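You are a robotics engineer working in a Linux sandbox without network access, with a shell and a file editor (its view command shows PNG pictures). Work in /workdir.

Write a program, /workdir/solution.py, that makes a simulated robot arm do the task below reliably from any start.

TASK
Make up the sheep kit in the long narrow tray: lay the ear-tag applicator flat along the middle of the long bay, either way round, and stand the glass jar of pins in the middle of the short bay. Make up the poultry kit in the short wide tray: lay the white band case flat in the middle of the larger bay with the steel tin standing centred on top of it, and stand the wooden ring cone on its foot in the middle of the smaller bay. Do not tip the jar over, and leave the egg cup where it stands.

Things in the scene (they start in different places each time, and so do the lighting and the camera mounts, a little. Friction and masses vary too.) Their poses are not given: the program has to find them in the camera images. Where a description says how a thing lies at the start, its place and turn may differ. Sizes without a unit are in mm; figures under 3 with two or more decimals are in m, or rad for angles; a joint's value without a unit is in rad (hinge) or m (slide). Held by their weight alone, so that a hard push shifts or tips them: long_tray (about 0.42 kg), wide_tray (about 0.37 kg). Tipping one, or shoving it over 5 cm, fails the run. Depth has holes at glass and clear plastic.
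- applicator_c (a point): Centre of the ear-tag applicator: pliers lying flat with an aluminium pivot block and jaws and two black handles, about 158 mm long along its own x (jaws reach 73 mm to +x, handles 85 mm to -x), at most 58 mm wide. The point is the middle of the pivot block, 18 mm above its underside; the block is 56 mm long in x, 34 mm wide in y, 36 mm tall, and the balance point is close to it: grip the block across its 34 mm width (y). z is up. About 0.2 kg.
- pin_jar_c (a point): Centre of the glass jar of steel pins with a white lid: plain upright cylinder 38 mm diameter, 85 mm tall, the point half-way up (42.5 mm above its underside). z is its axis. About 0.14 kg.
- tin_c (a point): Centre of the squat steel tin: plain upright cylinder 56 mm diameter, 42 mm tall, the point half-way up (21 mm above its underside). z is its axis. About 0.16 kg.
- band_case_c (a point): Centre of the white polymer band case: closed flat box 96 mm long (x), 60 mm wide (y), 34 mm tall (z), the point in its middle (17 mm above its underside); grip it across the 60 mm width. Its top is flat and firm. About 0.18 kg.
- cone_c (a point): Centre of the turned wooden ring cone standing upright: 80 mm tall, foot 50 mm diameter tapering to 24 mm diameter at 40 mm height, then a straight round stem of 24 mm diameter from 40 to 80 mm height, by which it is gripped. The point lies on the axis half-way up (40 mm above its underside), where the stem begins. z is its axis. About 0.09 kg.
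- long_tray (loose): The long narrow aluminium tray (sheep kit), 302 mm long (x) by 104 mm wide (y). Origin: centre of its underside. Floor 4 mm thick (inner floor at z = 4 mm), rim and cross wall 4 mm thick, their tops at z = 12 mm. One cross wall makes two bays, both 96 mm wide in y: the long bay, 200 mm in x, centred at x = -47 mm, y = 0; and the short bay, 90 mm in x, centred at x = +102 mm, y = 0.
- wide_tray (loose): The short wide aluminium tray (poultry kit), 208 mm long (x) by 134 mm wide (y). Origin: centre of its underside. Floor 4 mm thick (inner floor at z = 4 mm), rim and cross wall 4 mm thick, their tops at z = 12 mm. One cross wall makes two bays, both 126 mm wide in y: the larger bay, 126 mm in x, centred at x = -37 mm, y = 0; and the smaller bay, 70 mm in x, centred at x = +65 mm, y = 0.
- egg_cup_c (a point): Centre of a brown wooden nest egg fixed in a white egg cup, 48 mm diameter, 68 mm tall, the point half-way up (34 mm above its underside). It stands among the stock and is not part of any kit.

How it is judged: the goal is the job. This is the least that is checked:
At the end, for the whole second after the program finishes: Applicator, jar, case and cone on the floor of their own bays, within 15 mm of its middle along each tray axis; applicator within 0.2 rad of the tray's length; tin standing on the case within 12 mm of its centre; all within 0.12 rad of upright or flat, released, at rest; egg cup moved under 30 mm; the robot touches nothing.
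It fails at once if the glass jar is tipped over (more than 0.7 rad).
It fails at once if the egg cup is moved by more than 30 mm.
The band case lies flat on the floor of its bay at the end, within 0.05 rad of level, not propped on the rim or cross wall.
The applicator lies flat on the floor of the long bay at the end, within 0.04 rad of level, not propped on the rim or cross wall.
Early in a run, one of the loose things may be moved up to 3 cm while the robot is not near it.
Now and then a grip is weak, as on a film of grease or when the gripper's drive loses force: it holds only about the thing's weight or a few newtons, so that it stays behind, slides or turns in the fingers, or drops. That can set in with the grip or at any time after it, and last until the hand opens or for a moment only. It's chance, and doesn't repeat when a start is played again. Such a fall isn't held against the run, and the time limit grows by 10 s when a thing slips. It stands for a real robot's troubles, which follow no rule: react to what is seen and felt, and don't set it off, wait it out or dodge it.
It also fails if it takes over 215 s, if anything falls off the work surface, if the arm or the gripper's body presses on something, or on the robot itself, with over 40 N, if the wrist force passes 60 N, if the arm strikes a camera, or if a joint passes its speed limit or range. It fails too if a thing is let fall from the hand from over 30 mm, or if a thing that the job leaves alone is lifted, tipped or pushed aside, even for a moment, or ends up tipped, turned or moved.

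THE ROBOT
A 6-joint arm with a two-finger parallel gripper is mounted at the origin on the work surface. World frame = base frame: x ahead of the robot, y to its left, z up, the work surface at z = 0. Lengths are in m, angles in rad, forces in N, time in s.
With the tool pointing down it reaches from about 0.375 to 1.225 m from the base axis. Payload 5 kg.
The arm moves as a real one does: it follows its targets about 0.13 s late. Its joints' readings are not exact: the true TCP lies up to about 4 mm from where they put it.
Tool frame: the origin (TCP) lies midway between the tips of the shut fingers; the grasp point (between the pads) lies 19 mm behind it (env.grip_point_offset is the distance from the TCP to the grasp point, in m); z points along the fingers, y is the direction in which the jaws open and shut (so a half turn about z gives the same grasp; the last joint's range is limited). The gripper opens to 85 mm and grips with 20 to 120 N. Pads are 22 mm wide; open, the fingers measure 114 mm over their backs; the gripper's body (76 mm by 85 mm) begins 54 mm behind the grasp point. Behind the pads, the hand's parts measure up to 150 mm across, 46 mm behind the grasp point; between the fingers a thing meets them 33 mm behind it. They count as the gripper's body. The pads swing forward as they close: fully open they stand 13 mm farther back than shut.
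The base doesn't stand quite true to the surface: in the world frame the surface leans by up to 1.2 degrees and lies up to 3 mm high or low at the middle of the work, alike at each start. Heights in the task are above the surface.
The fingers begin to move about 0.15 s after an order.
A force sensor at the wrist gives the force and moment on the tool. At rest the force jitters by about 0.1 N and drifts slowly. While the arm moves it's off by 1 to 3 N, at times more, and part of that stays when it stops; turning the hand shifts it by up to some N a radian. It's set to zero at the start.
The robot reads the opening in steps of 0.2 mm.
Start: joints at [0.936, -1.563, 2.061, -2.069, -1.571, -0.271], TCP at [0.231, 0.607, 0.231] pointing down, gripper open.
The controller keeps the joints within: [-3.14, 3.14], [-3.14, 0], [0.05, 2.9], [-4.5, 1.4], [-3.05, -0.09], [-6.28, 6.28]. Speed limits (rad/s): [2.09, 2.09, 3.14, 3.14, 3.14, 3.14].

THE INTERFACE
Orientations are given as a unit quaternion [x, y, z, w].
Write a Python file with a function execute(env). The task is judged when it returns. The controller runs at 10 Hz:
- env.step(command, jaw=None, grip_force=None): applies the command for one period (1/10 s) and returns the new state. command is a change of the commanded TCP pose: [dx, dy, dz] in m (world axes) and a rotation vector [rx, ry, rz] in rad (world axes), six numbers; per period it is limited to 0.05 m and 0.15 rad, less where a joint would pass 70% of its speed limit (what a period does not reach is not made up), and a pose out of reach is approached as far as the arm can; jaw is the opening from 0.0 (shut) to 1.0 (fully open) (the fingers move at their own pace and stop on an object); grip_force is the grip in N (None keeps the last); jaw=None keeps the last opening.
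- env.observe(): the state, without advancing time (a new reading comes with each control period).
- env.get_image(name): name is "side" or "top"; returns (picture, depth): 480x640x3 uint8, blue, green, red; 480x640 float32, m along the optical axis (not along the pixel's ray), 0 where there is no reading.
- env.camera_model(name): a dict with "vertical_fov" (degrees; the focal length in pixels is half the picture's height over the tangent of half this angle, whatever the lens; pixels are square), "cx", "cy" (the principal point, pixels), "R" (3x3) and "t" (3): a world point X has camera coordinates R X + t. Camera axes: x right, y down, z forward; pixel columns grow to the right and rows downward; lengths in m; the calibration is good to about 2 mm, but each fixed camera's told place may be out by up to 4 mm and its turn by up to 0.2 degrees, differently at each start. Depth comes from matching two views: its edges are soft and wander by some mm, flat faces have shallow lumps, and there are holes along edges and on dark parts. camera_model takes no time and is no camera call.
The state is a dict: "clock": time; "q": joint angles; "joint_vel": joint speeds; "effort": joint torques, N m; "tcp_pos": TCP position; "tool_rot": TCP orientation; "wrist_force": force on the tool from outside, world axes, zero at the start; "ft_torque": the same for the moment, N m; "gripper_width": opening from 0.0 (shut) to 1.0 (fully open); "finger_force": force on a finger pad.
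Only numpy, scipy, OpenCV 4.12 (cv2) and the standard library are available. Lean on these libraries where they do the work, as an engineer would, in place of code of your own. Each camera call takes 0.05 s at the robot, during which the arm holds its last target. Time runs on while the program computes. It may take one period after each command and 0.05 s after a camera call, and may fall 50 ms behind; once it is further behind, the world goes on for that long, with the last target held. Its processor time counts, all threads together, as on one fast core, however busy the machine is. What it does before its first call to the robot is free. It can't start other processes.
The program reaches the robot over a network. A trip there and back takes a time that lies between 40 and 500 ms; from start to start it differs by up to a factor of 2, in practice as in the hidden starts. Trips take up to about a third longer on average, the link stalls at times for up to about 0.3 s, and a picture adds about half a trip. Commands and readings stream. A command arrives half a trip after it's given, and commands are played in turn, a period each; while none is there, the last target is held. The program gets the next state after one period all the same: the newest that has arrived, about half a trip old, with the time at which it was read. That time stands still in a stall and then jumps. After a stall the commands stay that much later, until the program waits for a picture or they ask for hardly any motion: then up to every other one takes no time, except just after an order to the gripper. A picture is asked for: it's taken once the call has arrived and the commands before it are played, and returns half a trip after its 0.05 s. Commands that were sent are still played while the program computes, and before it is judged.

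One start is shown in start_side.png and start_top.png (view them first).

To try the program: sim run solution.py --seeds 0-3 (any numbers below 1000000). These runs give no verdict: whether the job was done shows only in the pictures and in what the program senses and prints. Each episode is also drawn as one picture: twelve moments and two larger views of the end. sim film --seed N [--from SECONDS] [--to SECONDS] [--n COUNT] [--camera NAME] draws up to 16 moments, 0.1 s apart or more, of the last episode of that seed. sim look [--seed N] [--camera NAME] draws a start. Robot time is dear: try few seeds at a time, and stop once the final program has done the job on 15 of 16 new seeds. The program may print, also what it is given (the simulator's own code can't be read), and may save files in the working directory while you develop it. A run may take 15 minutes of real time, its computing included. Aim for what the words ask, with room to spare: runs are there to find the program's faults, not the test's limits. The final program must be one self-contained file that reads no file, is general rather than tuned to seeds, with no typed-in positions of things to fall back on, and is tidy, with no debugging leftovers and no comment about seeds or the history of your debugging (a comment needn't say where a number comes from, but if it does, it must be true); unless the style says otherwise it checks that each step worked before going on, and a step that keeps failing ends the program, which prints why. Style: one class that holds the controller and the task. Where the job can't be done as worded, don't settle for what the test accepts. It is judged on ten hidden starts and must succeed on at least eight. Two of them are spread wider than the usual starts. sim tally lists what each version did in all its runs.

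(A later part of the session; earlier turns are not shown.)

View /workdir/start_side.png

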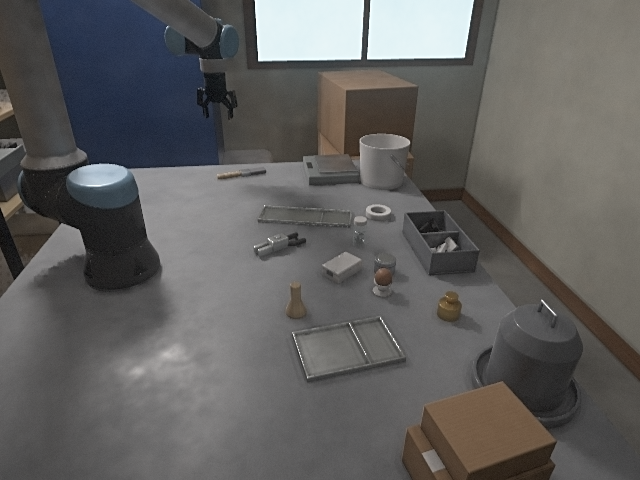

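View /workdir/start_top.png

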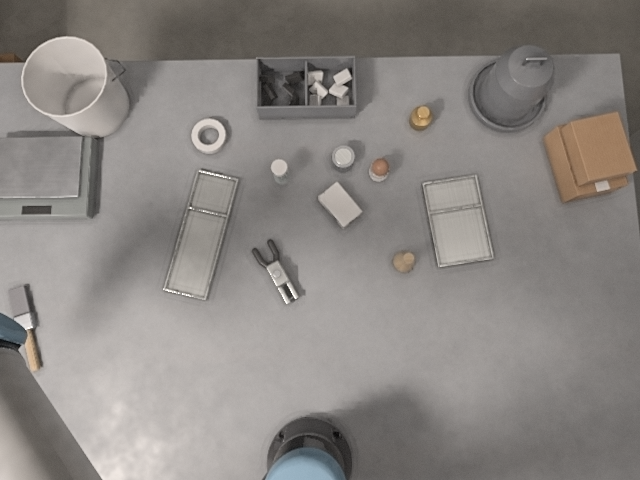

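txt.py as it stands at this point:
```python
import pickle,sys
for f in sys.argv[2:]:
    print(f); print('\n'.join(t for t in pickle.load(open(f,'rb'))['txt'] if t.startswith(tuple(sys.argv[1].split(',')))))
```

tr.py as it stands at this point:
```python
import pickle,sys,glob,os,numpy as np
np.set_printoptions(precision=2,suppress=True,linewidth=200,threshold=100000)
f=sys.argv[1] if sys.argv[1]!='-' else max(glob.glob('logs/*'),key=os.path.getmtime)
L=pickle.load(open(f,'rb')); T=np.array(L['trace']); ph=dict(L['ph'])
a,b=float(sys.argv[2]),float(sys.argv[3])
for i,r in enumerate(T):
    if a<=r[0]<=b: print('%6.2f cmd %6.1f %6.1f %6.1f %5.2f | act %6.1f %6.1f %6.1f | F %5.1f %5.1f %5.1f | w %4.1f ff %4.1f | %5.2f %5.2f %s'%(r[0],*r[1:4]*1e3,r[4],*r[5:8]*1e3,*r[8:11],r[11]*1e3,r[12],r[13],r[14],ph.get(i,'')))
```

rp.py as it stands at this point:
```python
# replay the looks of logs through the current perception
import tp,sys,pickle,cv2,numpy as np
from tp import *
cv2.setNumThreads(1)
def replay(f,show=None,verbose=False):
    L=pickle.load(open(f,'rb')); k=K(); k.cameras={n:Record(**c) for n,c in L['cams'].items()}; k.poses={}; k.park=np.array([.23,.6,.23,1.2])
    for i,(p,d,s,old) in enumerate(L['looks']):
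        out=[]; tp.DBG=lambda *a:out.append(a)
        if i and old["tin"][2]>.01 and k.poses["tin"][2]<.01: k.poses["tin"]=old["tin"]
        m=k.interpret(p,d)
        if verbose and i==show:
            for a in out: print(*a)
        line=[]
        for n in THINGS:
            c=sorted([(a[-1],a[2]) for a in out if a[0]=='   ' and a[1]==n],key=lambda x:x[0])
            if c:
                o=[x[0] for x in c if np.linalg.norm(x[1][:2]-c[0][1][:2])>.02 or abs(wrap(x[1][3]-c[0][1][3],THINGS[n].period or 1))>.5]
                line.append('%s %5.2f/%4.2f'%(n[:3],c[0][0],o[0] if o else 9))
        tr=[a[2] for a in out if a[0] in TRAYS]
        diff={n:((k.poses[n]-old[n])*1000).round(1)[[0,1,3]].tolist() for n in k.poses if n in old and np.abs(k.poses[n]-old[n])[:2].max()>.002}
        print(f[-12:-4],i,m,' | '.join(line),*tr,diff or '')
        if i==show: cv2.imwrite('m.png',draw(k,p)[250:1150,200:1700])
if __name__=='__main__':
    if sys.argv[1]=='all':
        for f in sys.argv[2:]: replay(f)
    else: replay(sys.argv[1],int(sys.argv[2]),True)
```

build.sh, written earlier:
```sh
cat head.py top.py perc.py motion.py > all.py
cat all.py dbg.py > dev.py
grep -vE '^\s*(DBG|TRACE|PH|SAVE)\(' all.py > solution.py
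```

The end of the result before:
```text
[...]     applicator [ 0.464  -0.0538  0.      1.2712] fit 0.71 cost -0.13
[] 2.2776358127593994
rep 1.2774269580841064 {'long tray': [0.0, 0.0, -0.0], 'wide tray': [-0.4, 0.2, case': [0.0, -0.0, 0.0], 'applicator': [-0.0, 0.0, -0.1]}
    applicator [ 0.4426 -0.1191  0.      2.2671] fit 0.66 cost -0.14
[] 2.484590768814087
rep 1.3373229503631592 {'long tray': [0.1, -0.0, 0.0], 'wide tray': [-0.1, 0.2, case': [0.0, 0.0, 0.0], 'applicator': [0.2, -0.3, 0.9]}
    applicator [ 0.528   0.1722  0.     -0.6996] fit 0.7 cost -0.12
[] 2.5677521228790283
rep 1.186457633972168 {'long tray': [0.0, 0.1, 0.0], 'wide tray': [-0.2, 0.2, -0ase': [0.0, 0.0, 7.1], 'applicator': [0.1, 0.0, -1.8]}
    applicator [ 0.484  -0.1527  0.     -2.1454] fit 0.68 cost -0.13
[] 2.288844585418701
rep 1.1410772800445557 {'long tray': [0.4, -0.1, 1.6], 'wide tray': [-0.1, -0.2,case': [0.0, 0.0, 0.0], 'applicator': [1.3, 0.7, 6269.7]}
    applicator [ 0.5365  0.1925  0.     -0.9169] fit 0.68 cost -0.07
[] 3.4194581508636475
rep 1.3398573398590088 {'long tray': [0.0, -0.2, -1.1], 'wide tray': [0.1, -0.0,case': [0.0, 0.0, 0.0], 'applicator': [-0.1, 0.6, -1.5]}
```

```bash
cd /workdir; sh build.sh; (sim run dev.py --seeds 4;  sim run dev.py --seeds 7-9) | tee r.txt | cut -c1-170; python3 txt.py "  side" $(grep -o 'logs/.*pkl' r.txt) | awk '/logs/ || $(NF-2)<0.8' | paste -s
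```

```text
seed 4: ran (116.35 s, 4.6 s of it while the program computed)
  peaks (forces smoothed over 0.04 s; joint_speed as a share of its limit): {'wrist_N': 33.79, 'joint_speed': 0.44}
  printed:
    t=2.3 look 
    move applicator pick [ 0.6078  0.255   0.0122 -0.4668] place [0.413  0.4244 0.0162 0.0695] open 0.07400000000000001 room 0.02 z [0.07 0.07] 0.07
    applicator: the long tray has moved; looking again
    t=10.2 look  MOVED long tray [-9.2 16.2  0.  -0.3]
    move applicator pick [ 0.6078  0.2555  0.0122 -0.459 ] place [0.4039 0.4406 0.0162 0.0693] open 0.07400000000000001 room 0.02 z [0.07 0.07] 0.07
      down 0.0 width 33.8 [-2.4 -1.7 15.4] 7.5
    t=29.0 look 
      miss [-0.1502 -0.2469] yaw 0.007912179842071154 offset [ 0.0192  0.1945  0.0424 -0.0363]
    move case pick [ 0.5636 -0.0347  0.0094  1.4596] place [ 0.4137 -0.2861  0.0134  0.2078] open 0.085 room 0.0125 z [0.1001 0.045 ] 0.1
      down -0.0 width 59.7 [ 0.1  1.3 -1.6] 7.2
    t=49.8 look 
      miss [-0.7381 -1.3703] yaw 0.007569828757921115 offset [ 0.8354  0.723  -1.2276  0.0745]
    move tin pick [0.4502 0.147  0.0163 0.5236] place [ 0.4286 -0.2842  0.0543  0.5236] open 0.085 room 0.0145 z [0.032  0.0531] 0.1
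    tin: it slipped from the fingers; looking again
    t=60.4 look  MOVED tin [-10.8  17.6   0.    0. ]
    move tin pick [0.4394 0.1646 0.0163 0.5236] place [ 0.4286 -0.2842  0.0543  0.5236] open 0.085 room 0.0145 z [0.032  0.0531] 0.1
      down 0.0 width 55.5 [-2.8  3.6 13.8] 8.1
    t=80.2 look 
      miss [-2.6 -4. ] yaw 0.0 offset [ 0.0852  1.6638 -3.9719  2.293 ]
    move cone pick [ 0.5832 -0.13    0.0577  0.5236] place [ 0.5291 -0.2618  0.0617  0.5236] open 0.064 room 0.02 z [0.032 0.032] 0.032
      down -0.0 width 23.4 [-0.2  0.8 -1.1] 7.7
    t=97.3 look 
      miss [ 0.349 -1.15 ] yaw 0.0 offset [-0.1259  1.8228 -4.4345  2.3527]
    move jar pick [0.4778 0.028  0.0618 0.5236] place [0.5496 0.4508 0.0658 0.5236] open 0.078 room 0.02 z [0.032 0.032] 0.032
      down 0.0 width 37.5 [-0.   0.9 -1.6] 7.2
    t=114.9 look 
      miss [0.8 0.4] yaw 0.0 offset [-0.1504  1.9072 -4.7225  2.701 ]
    Both kits are made up.
    /workdir/logs/22492218.pkl
seed 4 drawn, picture: /workdir/pics/film_24_4.png
1 run
seed 7: ran (130.88 s, 5.05 s of it while the program computed)
  peaks (forces smoothed over 0.04 s; joint_speed as a share of its limit): {'wrist_N': 7.16, 'joint_speed': 0.41}
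  printed:
    t=2.4 look 
    move applicator pick [ 0.5281  0.1722  0.0122 -0.6978] place [ 0.4505 -0.295   0.0162 -0.1241] open 0.07400000000000001 room 0.02 z [0.07 0.07] 0.07
    applicator: the tin has moved; looking again
    t=11.1 look  MOVED tin [22.6  7.8  0.   0. ]
    move applicator pick [ 0.5278  0.1726  0.0122 -0.6992] place [ 0.4505 -0.2952  0.0162 -0.1258] open 0.07400000000000001 room 0.02 z [0.07 0.07] 0.07
      down 0.0 width 34.0 [-0.6 -0.1  4.2] 8.4
    t=33.1 look 
      miss [ 0.1304 -3.9954] yaw -0.004677334477937833 offset [-0.361   1.925  -3.1927 -1.0799]
    move case pick [ 0.4106  0.2568  0.0094 -0.5533] place [ 0.4116  0.4003  0.0134 -0.1483] open 0.085 room 0.0125 z [0.045 0.045] 0.045
      down -0.0 width 59.7 [-0.4 -1.6 -2.2] 6.6
    t=50.4 look 
      miss [ 0.4119 -1.1109] yaw 0.028679687576971258 offset [-0.6393  2.2434 -2.2463 -1.0657]
    move tin pick [ 0.5238 -0.0346  0.0163  0.    ] place [0.412  0.3992 0.0543 0.    ] open 0.085 room 0.0145 z [0.0501 0.0531] 0.053
      down 0.0 width 55.5 [ 0.2 -1.3 -1.9] 7.2
    t=69.5 look 
      miss [1.2 0.4] yaw 0.0 offset [-0.5858  2.1848 -2.1593 -0.4649]
    move cone pick [ 0.6452 -0.0578  0.0577  0.5236] place [0.5123 0.3855 0.0617 0.5236] open 0.064 room 0.02 z [0.032 0.032] 0.032
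      down -0.0 width 23.4 [-0.1 -0.7 -1.1] 7.9
    t=87.0 look 
      miss [-0.3312  0.3461] yaw 0.0 offset [-0.2272  2.0966 -2.2227 -0.5674]
    move jar pick [ 0.5894 -0.1066  0.0618  1.0472] place [ 0.5953 -0.3135  0.0658  1.0472] open 0.078 room 0.02 z [0.032 0.032] 0.032
    jar: it slipped from the fingers; looking again
    t=98.6 look 
    move jar pick [ 0.5908 -0.1076  0.0618  1.0472] place [ 0.5955 -0.3133  0.0658  1.0472] open 0.078 room 0.02 z [0.032 0.032] 0.032
    jar: it slipped from the fingers; looking again
    t=110.2 look 
    move jar pick [ 0.5926 -0.1084  0.0618  1.0472] place [ 0.5954 -0.3134  0.0658  1.0472] open 0.078 room 0.02 z [0.032 0.032] 0.032
      down 0.0 width 37.5 [-0.2 -0.2 -1.8] 7.1
    t=129.4 look 
      miss [ 0.6148 -0.4221] yaw 0.0 offset [-0.6716  2.1723 -2.4889 -0.6423]
    Both kits are made up.
    /workdir/logs/22512269.pkl
seed 8: ran (123.28 s, 4.35 s of it while the program computed)
  peaks (forces smoothed over 0.04 s; joint_speed as a share of its limit): {'wrist_N': 10.72, 'joint_speed': 0.46}
  printed:
    t=3.0 look 
    move applicator pick [ 0.484  -0.1527  0.0122  0.9962] place [ 0.5145 -0.4188  0.0162  0.0505] open 0.07400000000000001 room 0.02 z [0.07 0.07] 0.07
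    applicator: the long tray has moved; looking again
    t=12.7 look  MOVED long tray [16.9  4.6  0.  -1.6]
    move applicator pick [ 0.4841 -0.1525  0.0122  0.9969] place [ 0.5313 -0.4141  0.0162  0.0489] open 0.07400000000000001 room 0.02 z [0.07 0.07] 0.07
      down 0.0 width 33.8 [-1.   1.8 -1.9] 6.9
    t=36.9 look 
      miss [ 3.0139 -3.3214] yaw 0.02729020333896104 offset [-0.6567  2.411  -1.5749 -0.3755]
    move case pick [ 0.6164 -0.2258  0.0094 -0.5825] place [ 0.3864  0.2392  0.0134 -0.2016] open 0.085 room 0.0125 z [0.045 0.045] 0.057
      down -0.0 width 59.7 [-2.2  1.5  8.3] 6.6
    t=58.7 look 
      miss [1.2087 1.819 ] yaw -0.001320312423029879 offset [-1.927   1.5718 -2.5421  0.147 ]
    move tin pick [ 0.6824 -0.0426  0.0163  0.5236] place [0.3876 0.241  0.0543 0.5236] open 0.085 room 0.0145 z [0.032  0.0531] 0.053
      bad grip 0.0553206674473068 8.329787403345108
      down 0.0 width 55.5 [-0.6  0.8 -2. ] 7.2
    t=80.6 look 
      miss [1.  0.2] yaw 0.0 offset [-2.0465  1.7512 -2.3209  0.6341]
    move cone pick [0.57   0.1614 0.0577 0.5236] place [0.4863 0.2185 0.0617 0.5236] open 0.064 room 0.02 z [0.032 0.032] 0.032
      bad grip 0.02376317330210773 2.3568943233385653
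      down -0.0 width 23.6 [-0.5  0.7 -1.2] 8.6
    t=100.1 look 
      miss [0.8 0. ] yaw 0.0 offset [-2.1553  1.8253 -2.2063  0.7538]
    move jar pick [ 0.4622 -0.0068  0.0618  0.5236] place [ 0.6831 -0.4064  0.0658  0.5236] open 0.078 room 0.02 z [0.032 0.032] 0.032
      down 0.0 width 37.5 [-0.4  0.3 -1.6] 7.1
    t=121.8 look 
      miss [-2.3157 -3.0188] yaw 0.0 offset [-2.5727  2.208  -3.3831  2.514 ]
    Both kits are made up.
    /workdir/logs/22509274.pkl
seed 9: ran (114.4 s, 4.03 s of it while the program computed)
  peaks (forces smoothed over 0.04 s; joint_speed as a share of its limit): {'wrist_N': 10.79, 'joint_speed': 0.46}
  printed:
    t=2.1 look ['cone']
    t=3.4 look 
    move applicator pick [ 0.5367  0.1932  0.0122 -0.9146] place [ 0.5225 -0.2761  0.0162 -0.0659] open 0.07400000000000001 room 0.02 z [0.07 0.07] 0.1
    applicator: the jar has moved; looking again
    t=12.9 look  MOVED jar [-13.4  19.2   0.    0. ]
    move applicator pick [ 0.5365  0.193   0.0122 -0.9176] place [ 0.5227 -0.2762  0.0162 -0.0659] open 0.07400000000000001 room 0.02 z [0.07 0.07] 0.1
      down 0.0 width 34.0 [-1.  -0.4  4.1] 2.0
    t=36.0 look 
      miss [0.1202 0.4014] yaw 0.010137717979987748 offset [ 0.0271 -0.2512  0.2553  0.0362]
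    move case pick [ 0.4394 -0.0778  0.0094  1.967 ] place [0.4984 0.4314 0.0134 2.9831] open 0.085 room 0.0125 z [0.047 0.045] 0.083
      down -0.0 width 59.7 [-1.1  0.7 -2. ] 5.3
    t=56.2 look 
      miss [6.794  1.2494] yaw 0.0013757660083433265 offset [-3.4282 -1.0148  0.0769  3.2771]
    move tin pick [ 0.6532 -0.1402  0.0163  0.5236] place [0.5052 0.4326 0.0543 0.5236] open 0.085 room 0.0145 z [0.032  0.0531] 0.053
      down 0.0 width 55.5 [-0.7 -0.7 -2.3] 7.3
    t=75.9 look 
      miss [ 3.4 -3.2] yaw 0.0 offset [-5.7698  0.1875  1.0076  4.0052]
    move cone pick [ 0.7006 -0.0074  0.0577  0.5236] place [0.5993 0.4154 0.0617 0.5236] open 0.064 room 0.02 z [0.032 0.032] 0.032
      down -0.0 width 23.4 [-0.9 -0.7 -1.4] 8.7
    t=93.6 look 
      miss [-0.1061 -0.777 ] yaw 0.0 offset [-5.9969  0.2713  1.1902  3.8905]
    move jar pick [ 0.532  -0.0082  0.0618  0.5236] place [ 0.6682 -0.2857  0.0658  0.5236] open 0.078 room 0.02 z [0.032 0.032] 0.032
      down 0.0 width 37.5 [-2.5  1.2  7.4] 7.7
    t=112.9 look 
      miss [ 0.1826 -0.2663] yaw 0.0 offset [-6.127   0.3293  1.0101  3.8573]
    Both kits are made up.
    /workdir/logs/22508792.pkl
seed 7 drawn, picture: /workdir/pics/film_27_7.png
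seed 8 drawn, picture: /workdir/pics/film_27_8.png
seed 9 drawn, picture: /workdir/pics/film_27_9.png
3 run
logs/22492218.pkl	  side top long tray -0.04 0.84 0.73	  side top tin -0.0 0.4 -0.0	  side top applicator 0.0 0.6 0.11	  side top jar -0.0 0.0 -0.0	  side top egg cup 0.0 0.28 0.0	  side top case -0.0 0.0 -0.0	logs/22512269.pkl	  side top tin -0.06 0.89 0.85	  side top case 0.0 0.51 0.0	  side side wide tray 0.0 0.64 0.2	logs/22509274.pkl	  side top long tray 0.12 0.85 1.0	  side top egg cup 0.77 0.77 0.88	  side top cone 0.73 0.77 0.58	  side top applicator 0.0 0.37 0.13	  side side wide tray 0.74 0.74 0.35	  side side jar 0.0 0.66 0.02	  side side egg cup 0.7 0.7 0.99	  side side cone 0.0 0.31 0.08	logs/22508792.pkl	  side top jar 0.05 0.81 0.71	  side top egg cup 0.0 0.0 0.0	  side top cone 0.7 0.7 1.0	  side side tin 0.79 0.79 1.0	  side side jar 0.73 0.73 1.0	  side side cone 0.74 0.74 1.0	  side top long tray 0.0 0.55 0.16
```

```bash
cd /workdir; cat > pk.py <<'E'
import pickle,sys,numpy as np
for f in sys.argv[1:]:
    L=pickle.load(open(f,'rb')); T=np.array(L['trace']); F=np.linalg.norm(T[:,8:11],axis=1); i=F.argmax()
    print(f,'t %.1f F %.1f'%(T[i,0],F[i]),[n for j,n in L['ph'] if j<=i][-1:])
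E
python3 pk.py logs/22492218.pkl;  python3 tr.py logs/22492218.pkl 54.5 57.5;python3 tr.py logs/22492218.pkl 74 76.6; OPENBLAS_NUM_THREADS=1 python3 rp.py logs/22508792.pkl 0 | grep -E "^2|cone"
```

```bash
cd /workdir; sim film --seed 4 --from 55 --to 57.2 --n 12 --camera side
```

```text
logs/22492218.pkl t 56.6 F 42.8 ['lift']
 54.52 cmd  450.2  147.0   16.9  0.52 | act  450.2  147.0   26.3 | F  -0.9   0.6  -0.2 | w 85.0 ff  0.0 | -0.00  0.04 
 54.62 cmd  450.2  147.0   16.3  0.52 | act  450.2  147.0   22.5 | F  -0.3   0.7  -0.2 | w 85.0 ff  0.0 |  0.03  0.03 
 54.72 cmd  450.2  147.0   16.3  0.52 | act  450.2  147.0   19.6 | F  -0.7   1.3  -0.1 | w 85.0 ff  0.0 |  0.01  0.03 
 54.82 cmd  450.2  147.0   16.3  0.52 | act  450.2  147.0   17.5 | F  -0.2   0.5  -0.2 | w 85.0 ff  0.0 | -0.01  0.03 
 54.89 cmd  450.2  147.0   16.3  0.52 | act  450.2  147.0   16.7 | F  -0.6   0.8  -0.4 | w 85.0 ff  0.0 |  0.02  0.04 
 55.02 cmd  450.2  147.0   16.3  0.52 | act  450.2  147.0   16.3 | F   0.1   0.8  -0.1 | w 85.0 ff  0.0 |  0.03  0.04 
 55.09 cmd  450.2  147.0   16.3  0.52 | act  450.2  147.0   16.3 | F   0.0   0.8  -0.0 | w 85.0 ff  0.0 |  0.02  0.05 close
 55.22 cmd  450.2  147.0   16.3  0.52 | act  450.2  147.0   16.3 | F   0.0   0.8  -0.1 | w 85.0 ff  0.0 |  0.02  0.03 
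 55.33 cmd  450.2  147.0   16.3  0.52 | act  450.2  147.0   16.3 | F  -0.1   0.8   0.1 | w 85.0 ff  0.0 | -0.01  0.04 
 55.42 cmd  450.2  147.0   16.3  0.52 | act  450.2  147.0   16.3 | F  -0.1   0.9  -0.1 | w 78.3 ff  0.0 |  0.02  0.03 
 55.52 cmd  450.2  147.0   16.3  0.52 | act  450.2  147.0   16.3 | F  -0.1   0.8  -0.1 | w 64.8 ff  0.0 |  0.03  0.03 
 55.62 cmd  450.2  147.0   16.3  0.52 | act  450.4  147.0   16.4 | F  -1.1   1.2   5.0 | w 55.1 ff 20.5 |  0.10  0.29 
 55.73 cmd  450.2  147.0   16.3  0.52 | act  450.4  147.0   16.4 | F  -0.6   0.7   4.0 | w 55.1 ff 20.5 | -0.04  0.13 
 55.83 cmd  450.2  147.0   16.3  0.52 | act  450.4  147.0   16.4 | F   0.3   0.8   2.2 | w 55.1 ff 21.2 | -0.01 -0.10 
 55.92 cmd  450.2  147.0   18.9  0.52 | act  450.4  147.0   16.4 | F   0.2   0.9   2.5 | w 55.1 ff 21.3 | -0.00 -0.06 lift
 55.99 cmd  450.2  147.0   24.3  0.52 | act  450.4  147.0   16.4 | F   0.2   0.9   2.4 | w 55.1 ff 21.3 |  0.01 -0.09 
 56.12 cmd  450.2  147.0   32.3  0.52 | act  450.2  147.0   16.7 | F   0.2   0.8  -2.3 | w 54.9 ff 21.6 |  0.03  0.07 
 56.22 cmd  450.2  147.0   40.3  0.52 | act  450.0  147.0   18.5 | F   0.7   0.3  -3.1 | w 54.9 ff 21.6 | -0.00  0.06 
 56.30 cmd  450.2  147.0   45.6  0.52 | act  450.0  147.0   22.0 | F  -0.6   0.8  -3.4 | w 54.9 ff 21.6 | -0.00  0.04 
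 56.30 cmd  450.2  147.0   48.3  0.52 | act  450.0  147.0   22.0 | F  -0.6   0.8  -3.4 | w 54.9 ff 21.6 | -0.00  0.04 
 56.50 cmd  450.2  147.0   48.3  0.52 | act  450.2  147.0   35.8 | F  -0.2   0.7  -1.8 | w 53.8 ff 21.4 | -0.00  0.04 
 56.62 cmd  450.2  147.0   48.3  0.52 | act  452.2  146.7   40.9 | F   4.2  -9.7  41.5 | w 38.8 ff 28.9 | -1.97 -1.05 
 56.73 cmd  450.2  147.0   53.3  0.52 | act  450.8  146.9   42.9 | F   0.0   0.3  -0.9 | w 22.8 ff  0.0 |  0.01  0.11 
 56.82 cmd  450.2  147.0   63.3  0.52 | act  450.3  147.0   45.7 | F   0.0   0.4   0.1 | w  8.2 ff  0.0 |  0.00  0.05 
 56.92 cmd  450.2  147.0   78.3  0.52 | act  450.3  147.0   47.8 | F   0.0   0.6  -0.6 | w  0.0 ff  0.0 |  0.01  0.02 
 57.02 cmd  450.2  147.0   93.3  0.52 | act  450.1  147.0   50.4 | F  -0.2   0.4  -0.4 | w  0.0 ff  0.0 |  0.01  0.02 
 57.12 cmd  450.2  147.0  108.3  0.52 | act  450.1  147.0   56.8 | F  -0.6  -0.1  -0.6 | w  0.0 ff  0.0 |  0.02  0.02 
 57.23 cmd  450.2  147.0  123.3  0.52 | act  450.1  147.0   68.1 | F  -0.8   0.0   0.8 | w  0.0 ff  0.0 |  0.01  0.04 
 57.33 cmd  450.2  147.0  133.9  0.52 | act  450.3  147.0   82.1 | F   0.1  -0.3   0.0 | w  0.0 ff  0.0 |  0.02  0.01 
 57.41 cmd  450.2  147.0  139.4  0.52 | act  450.4  147.0   94.5 | F   0.4  -0.6  -1.8 | w  0.0 ff  0.0 |  0.02  0.02 
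 74.09 cmd  428.6 -284.2   57.8  0.52 | act  428.5 -284.1   67.2 | F   0.0   0.6  -1.5 | w 55.5 ff  7.2 |  0.02  0.02 
 74.19 cmd  428.6 -284.2   55.8  0.52 | act  428.5 -284.1   64.7 | F  -0.3   0.9  -1.2 | w 55.5 ff  7.2 |  0.01  0.04 
 74.28 cmd  428.6 -284.2   54.6  0.52 | act  428.5 -284.1   62.7 | F   0.2   1.2  -1.1 | w 55.5 ff  7.2 |  0.02  0.04 
 74.39 cmd  428.6 -284.2   54.3  0.52 | act  428.5 -284.1   59.7 | F  -0.4   0.7  -2.0 | w 55.5 ff  7.2 |  0.02  0.05 
 74.49 cmd  428.6 -284.2   54.3  0.52 | act  428.5 -284.1   57.4 | F  -0.1   0.2  -2.4 | w 55.5 ff  7.2 |  0.02  0.03 
 74.59 cmd  428.6 -284.2   54.3  0.52 | act  428.5 -284.1   55.7 | F   0.2   0.4  -2.4 | w 55.5 ff  7.2 |  0.03  0.03 
 74.68 cmd  428.6 -284.2   54.3  0.52 | act  428.6 -284.2   54.8 | F  -2.3   3.7  11.3 | w 55.5 ff  8.0 |  1.01  0.82 
 74.78 cmd  428.6 -284.2   54.3  0.52 | act  428.8 -284.5   54.8 | F  -2.8   3.6  13.8 | w 55.5 ff  8.1 |  1.09  0.89 
 74.80 cmd  428.6 -284.2   54.3  0.52 | act  428.8 -284.5   54.8 | F  -2.7   3.7  13.8 | w 55.5 ff  8.1 |  1.08  0.88 open
 74.80 cmd  428.6 -284.2   54.3  0.52 | act  428.8 -284.5   54.8 | F  -2.7   3.7  13.8 | w 55.5 ff  8.1 |  1.08  0.88 
 75.09 cmd  428.6 -284.2   54.3  0.52 | act  428.9 -284.6   54.7 | F  -2.8   3.8  13.7 | w 55.5 ff  8.1 |  1.07  0.90 
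 75.19 cmd  428.6 -284.2   54.3  0.52 | act  428.9 -284.6   54.7 | F  -2.7   3.6  13.6 | w 55.5 ff  8.1 |  1.09  0.90 
 75.29 cmd  428.6 -284.2   54.3  0.52 | act  428.8 -284.5   54.7 | F   0.0   0.5  -0.4 | w 57.8 ff  0.0 | -0.00  0.06 
 75.38 cmd  428.6 -284.2   54.3  0.52 | act  428.6 -284.2   54.3 | F  -0.0   0.6  -0.1 | w 69.4 ff  0.0 |  0.02  0.03 
 75.48 cmd  428.6 -284.2   54.3  0.52 | act  428.6 -284.2   54.3 | F   0.1   0.6  -0.0 | w 74.0 ff  0.0 | -0.00  0.03 
 75.58 cmd  428.6 -284.2   59.3  0.52 | act  428.6 -284.2   54.3 | F   0.2   0.6   0.0 | w 74.0 ff  0.0 |  0.01  0.03 
 75.62 cmd  428.6 -284.2   69.3  0.52 | act  428.6 -284.2   54.3 | F   0.1   0.8   0.1 | w 74.0 ff  0.0 |  0.00  0.03 
 75.79 cmd  428.6 -284.2   84.3  0.52 | act  428.6 -284.2   54.3 | F   0.1   0.7   0.1 | w 74.0 ff  0.0 |  0.04  0.04 
 75.88 cmd  428.6 -284.2   99.3  0.52 | act  428.5 -284.1   54.5 | F   0.2   0.8  -0.6 | w 74.0 ff  0.0 |  0.03  0.03 
 75.99 cmd  428.6 -284.2  114.3  0.52 | act  428.5 -284.1   58.1 | F  -0.9   0.8  -0.7 | w 74.0 ff  0.0 |  0.01  0.05 
 76.09 cmd  428.6 -284.2  127.9  0.52 | act  428.5 -284.1   66.1 | F   0.4   1.0  -0.5 | w 74.0 ff  0.0 |  0.01  0.06 
 76.19 cmd  428.6 -284.2  136.4  0.52 | act  428.6 -284.2   78.6 | F   0.4   1.2  -1.7 | w 74.0 ff  0.0 |  0.01  0.05 
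 76.28 cmd  428.6 -284.2  140.0  0.52 | act  428.7 -284.3   90.6 | F  -0.5  -1.5  -1.4 | w 74.0 ff  0.0 |  0.03  0.06 
 76.36 cmd  434.4 -277.1  140.0  0.53 | act  428.7 -284.4  103.0 | F  -0.3   0.6   1.0 | w 74.0 ff  0.0 | -0.01  0.03 
 76.47 cmd  445.4 -262.3  140.0  0.54 | act  428.8 -284.4  119.5 | F  -1.2   0.7   0.8 | w 74.0 ff  0.0 |  0.01  0.04 
 76.59 cmd  460.9 -239.6  140.0  0.56 | act  428.8 -284.4  131.9 | F  -0.6   0.1   1.3 | w 74.0 ff  0.0 | -0.01  0.04 
       cone [ 0.78  -0.204  0.     0.   ] [ 1.058  0.     0.304 -0.082]
       cone [ 0.693 -0.006  0.     0.   ] [0.59  0.    0.208 0.003]
       cone [ 0.7006 -0.0074  0.      0.    ] [0.567 0.    0.17  0.005]
    cone [ 0.7006 -0.0074  0.      0.    ] fit 0.5 cost 0.49
       cone [ 0.6   -0.606  0.     0.   ] [ 0.697  0.264  0.365 -0.006]
22508792 0 ['cone'] tin -0.11/0.42 | jar -0.21/9.00 | egg  0.09/0.71 | con  0.49/9.00 | cas -0.22/0.51 | app -0.12/0.64 0.621 0.59 
22508792 1 [] tin -0.28/0.40 | jar -0.34/9.00 | egg -0.16/0.67 | con  0.30/9.00 | cas -0.45/0.74 | app -0.29/0.69 0.623 0.587 
22508792 2 [] tin -0.33/0.45 | jar -0.38/9.00 | egg -0.03/0.62 | con  0.19/9.00 | cas -0.43/0.53 | app -0.28/0.59 0.62 0.585 
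22508792 3 [] tin -0.25/0.46 | jar -0.26/9.00 | egg -0.06/0.72 | con  0.15/9.00 | cas -0.45/0.43 | app -0.14/0.69 0.64 0.584 
22508792 4 [] tin -0.31/0.51 | jar -0.30/9.00 | egg -0.11/0.70 | con  0.18/9.00 | cas -0.07/0.54 | app -0.27/0.63 0.641 0.589 
22508792 5 [] tin -0.09/0.46 | jar -0.33/9.00 | egg  0.01/0.68 | con  0.18/9.00 | cas -0.04/9.00 | app -0.33/0.77 0.638 0.604 
22508792 6 [] tin -0.11/0.49 | jar -0.32/9.00 | egg -0.16/0.77 | con  0.22/9.00 | cas -0.04/9.00 | app -0.29/0.67 0.639 0.609 
22508792 7 [] tin -0.22/0.48 | jar -0.09/9.00 | egg -0.07/0.70 | con  0.08/9.00 | cas -0.04/9.00 | app -0.33/0.67 0.618 0.606
```

```text
picture: /workdir/pics/part_1_4.png
```

View /workdir/pics/part_1_4.png

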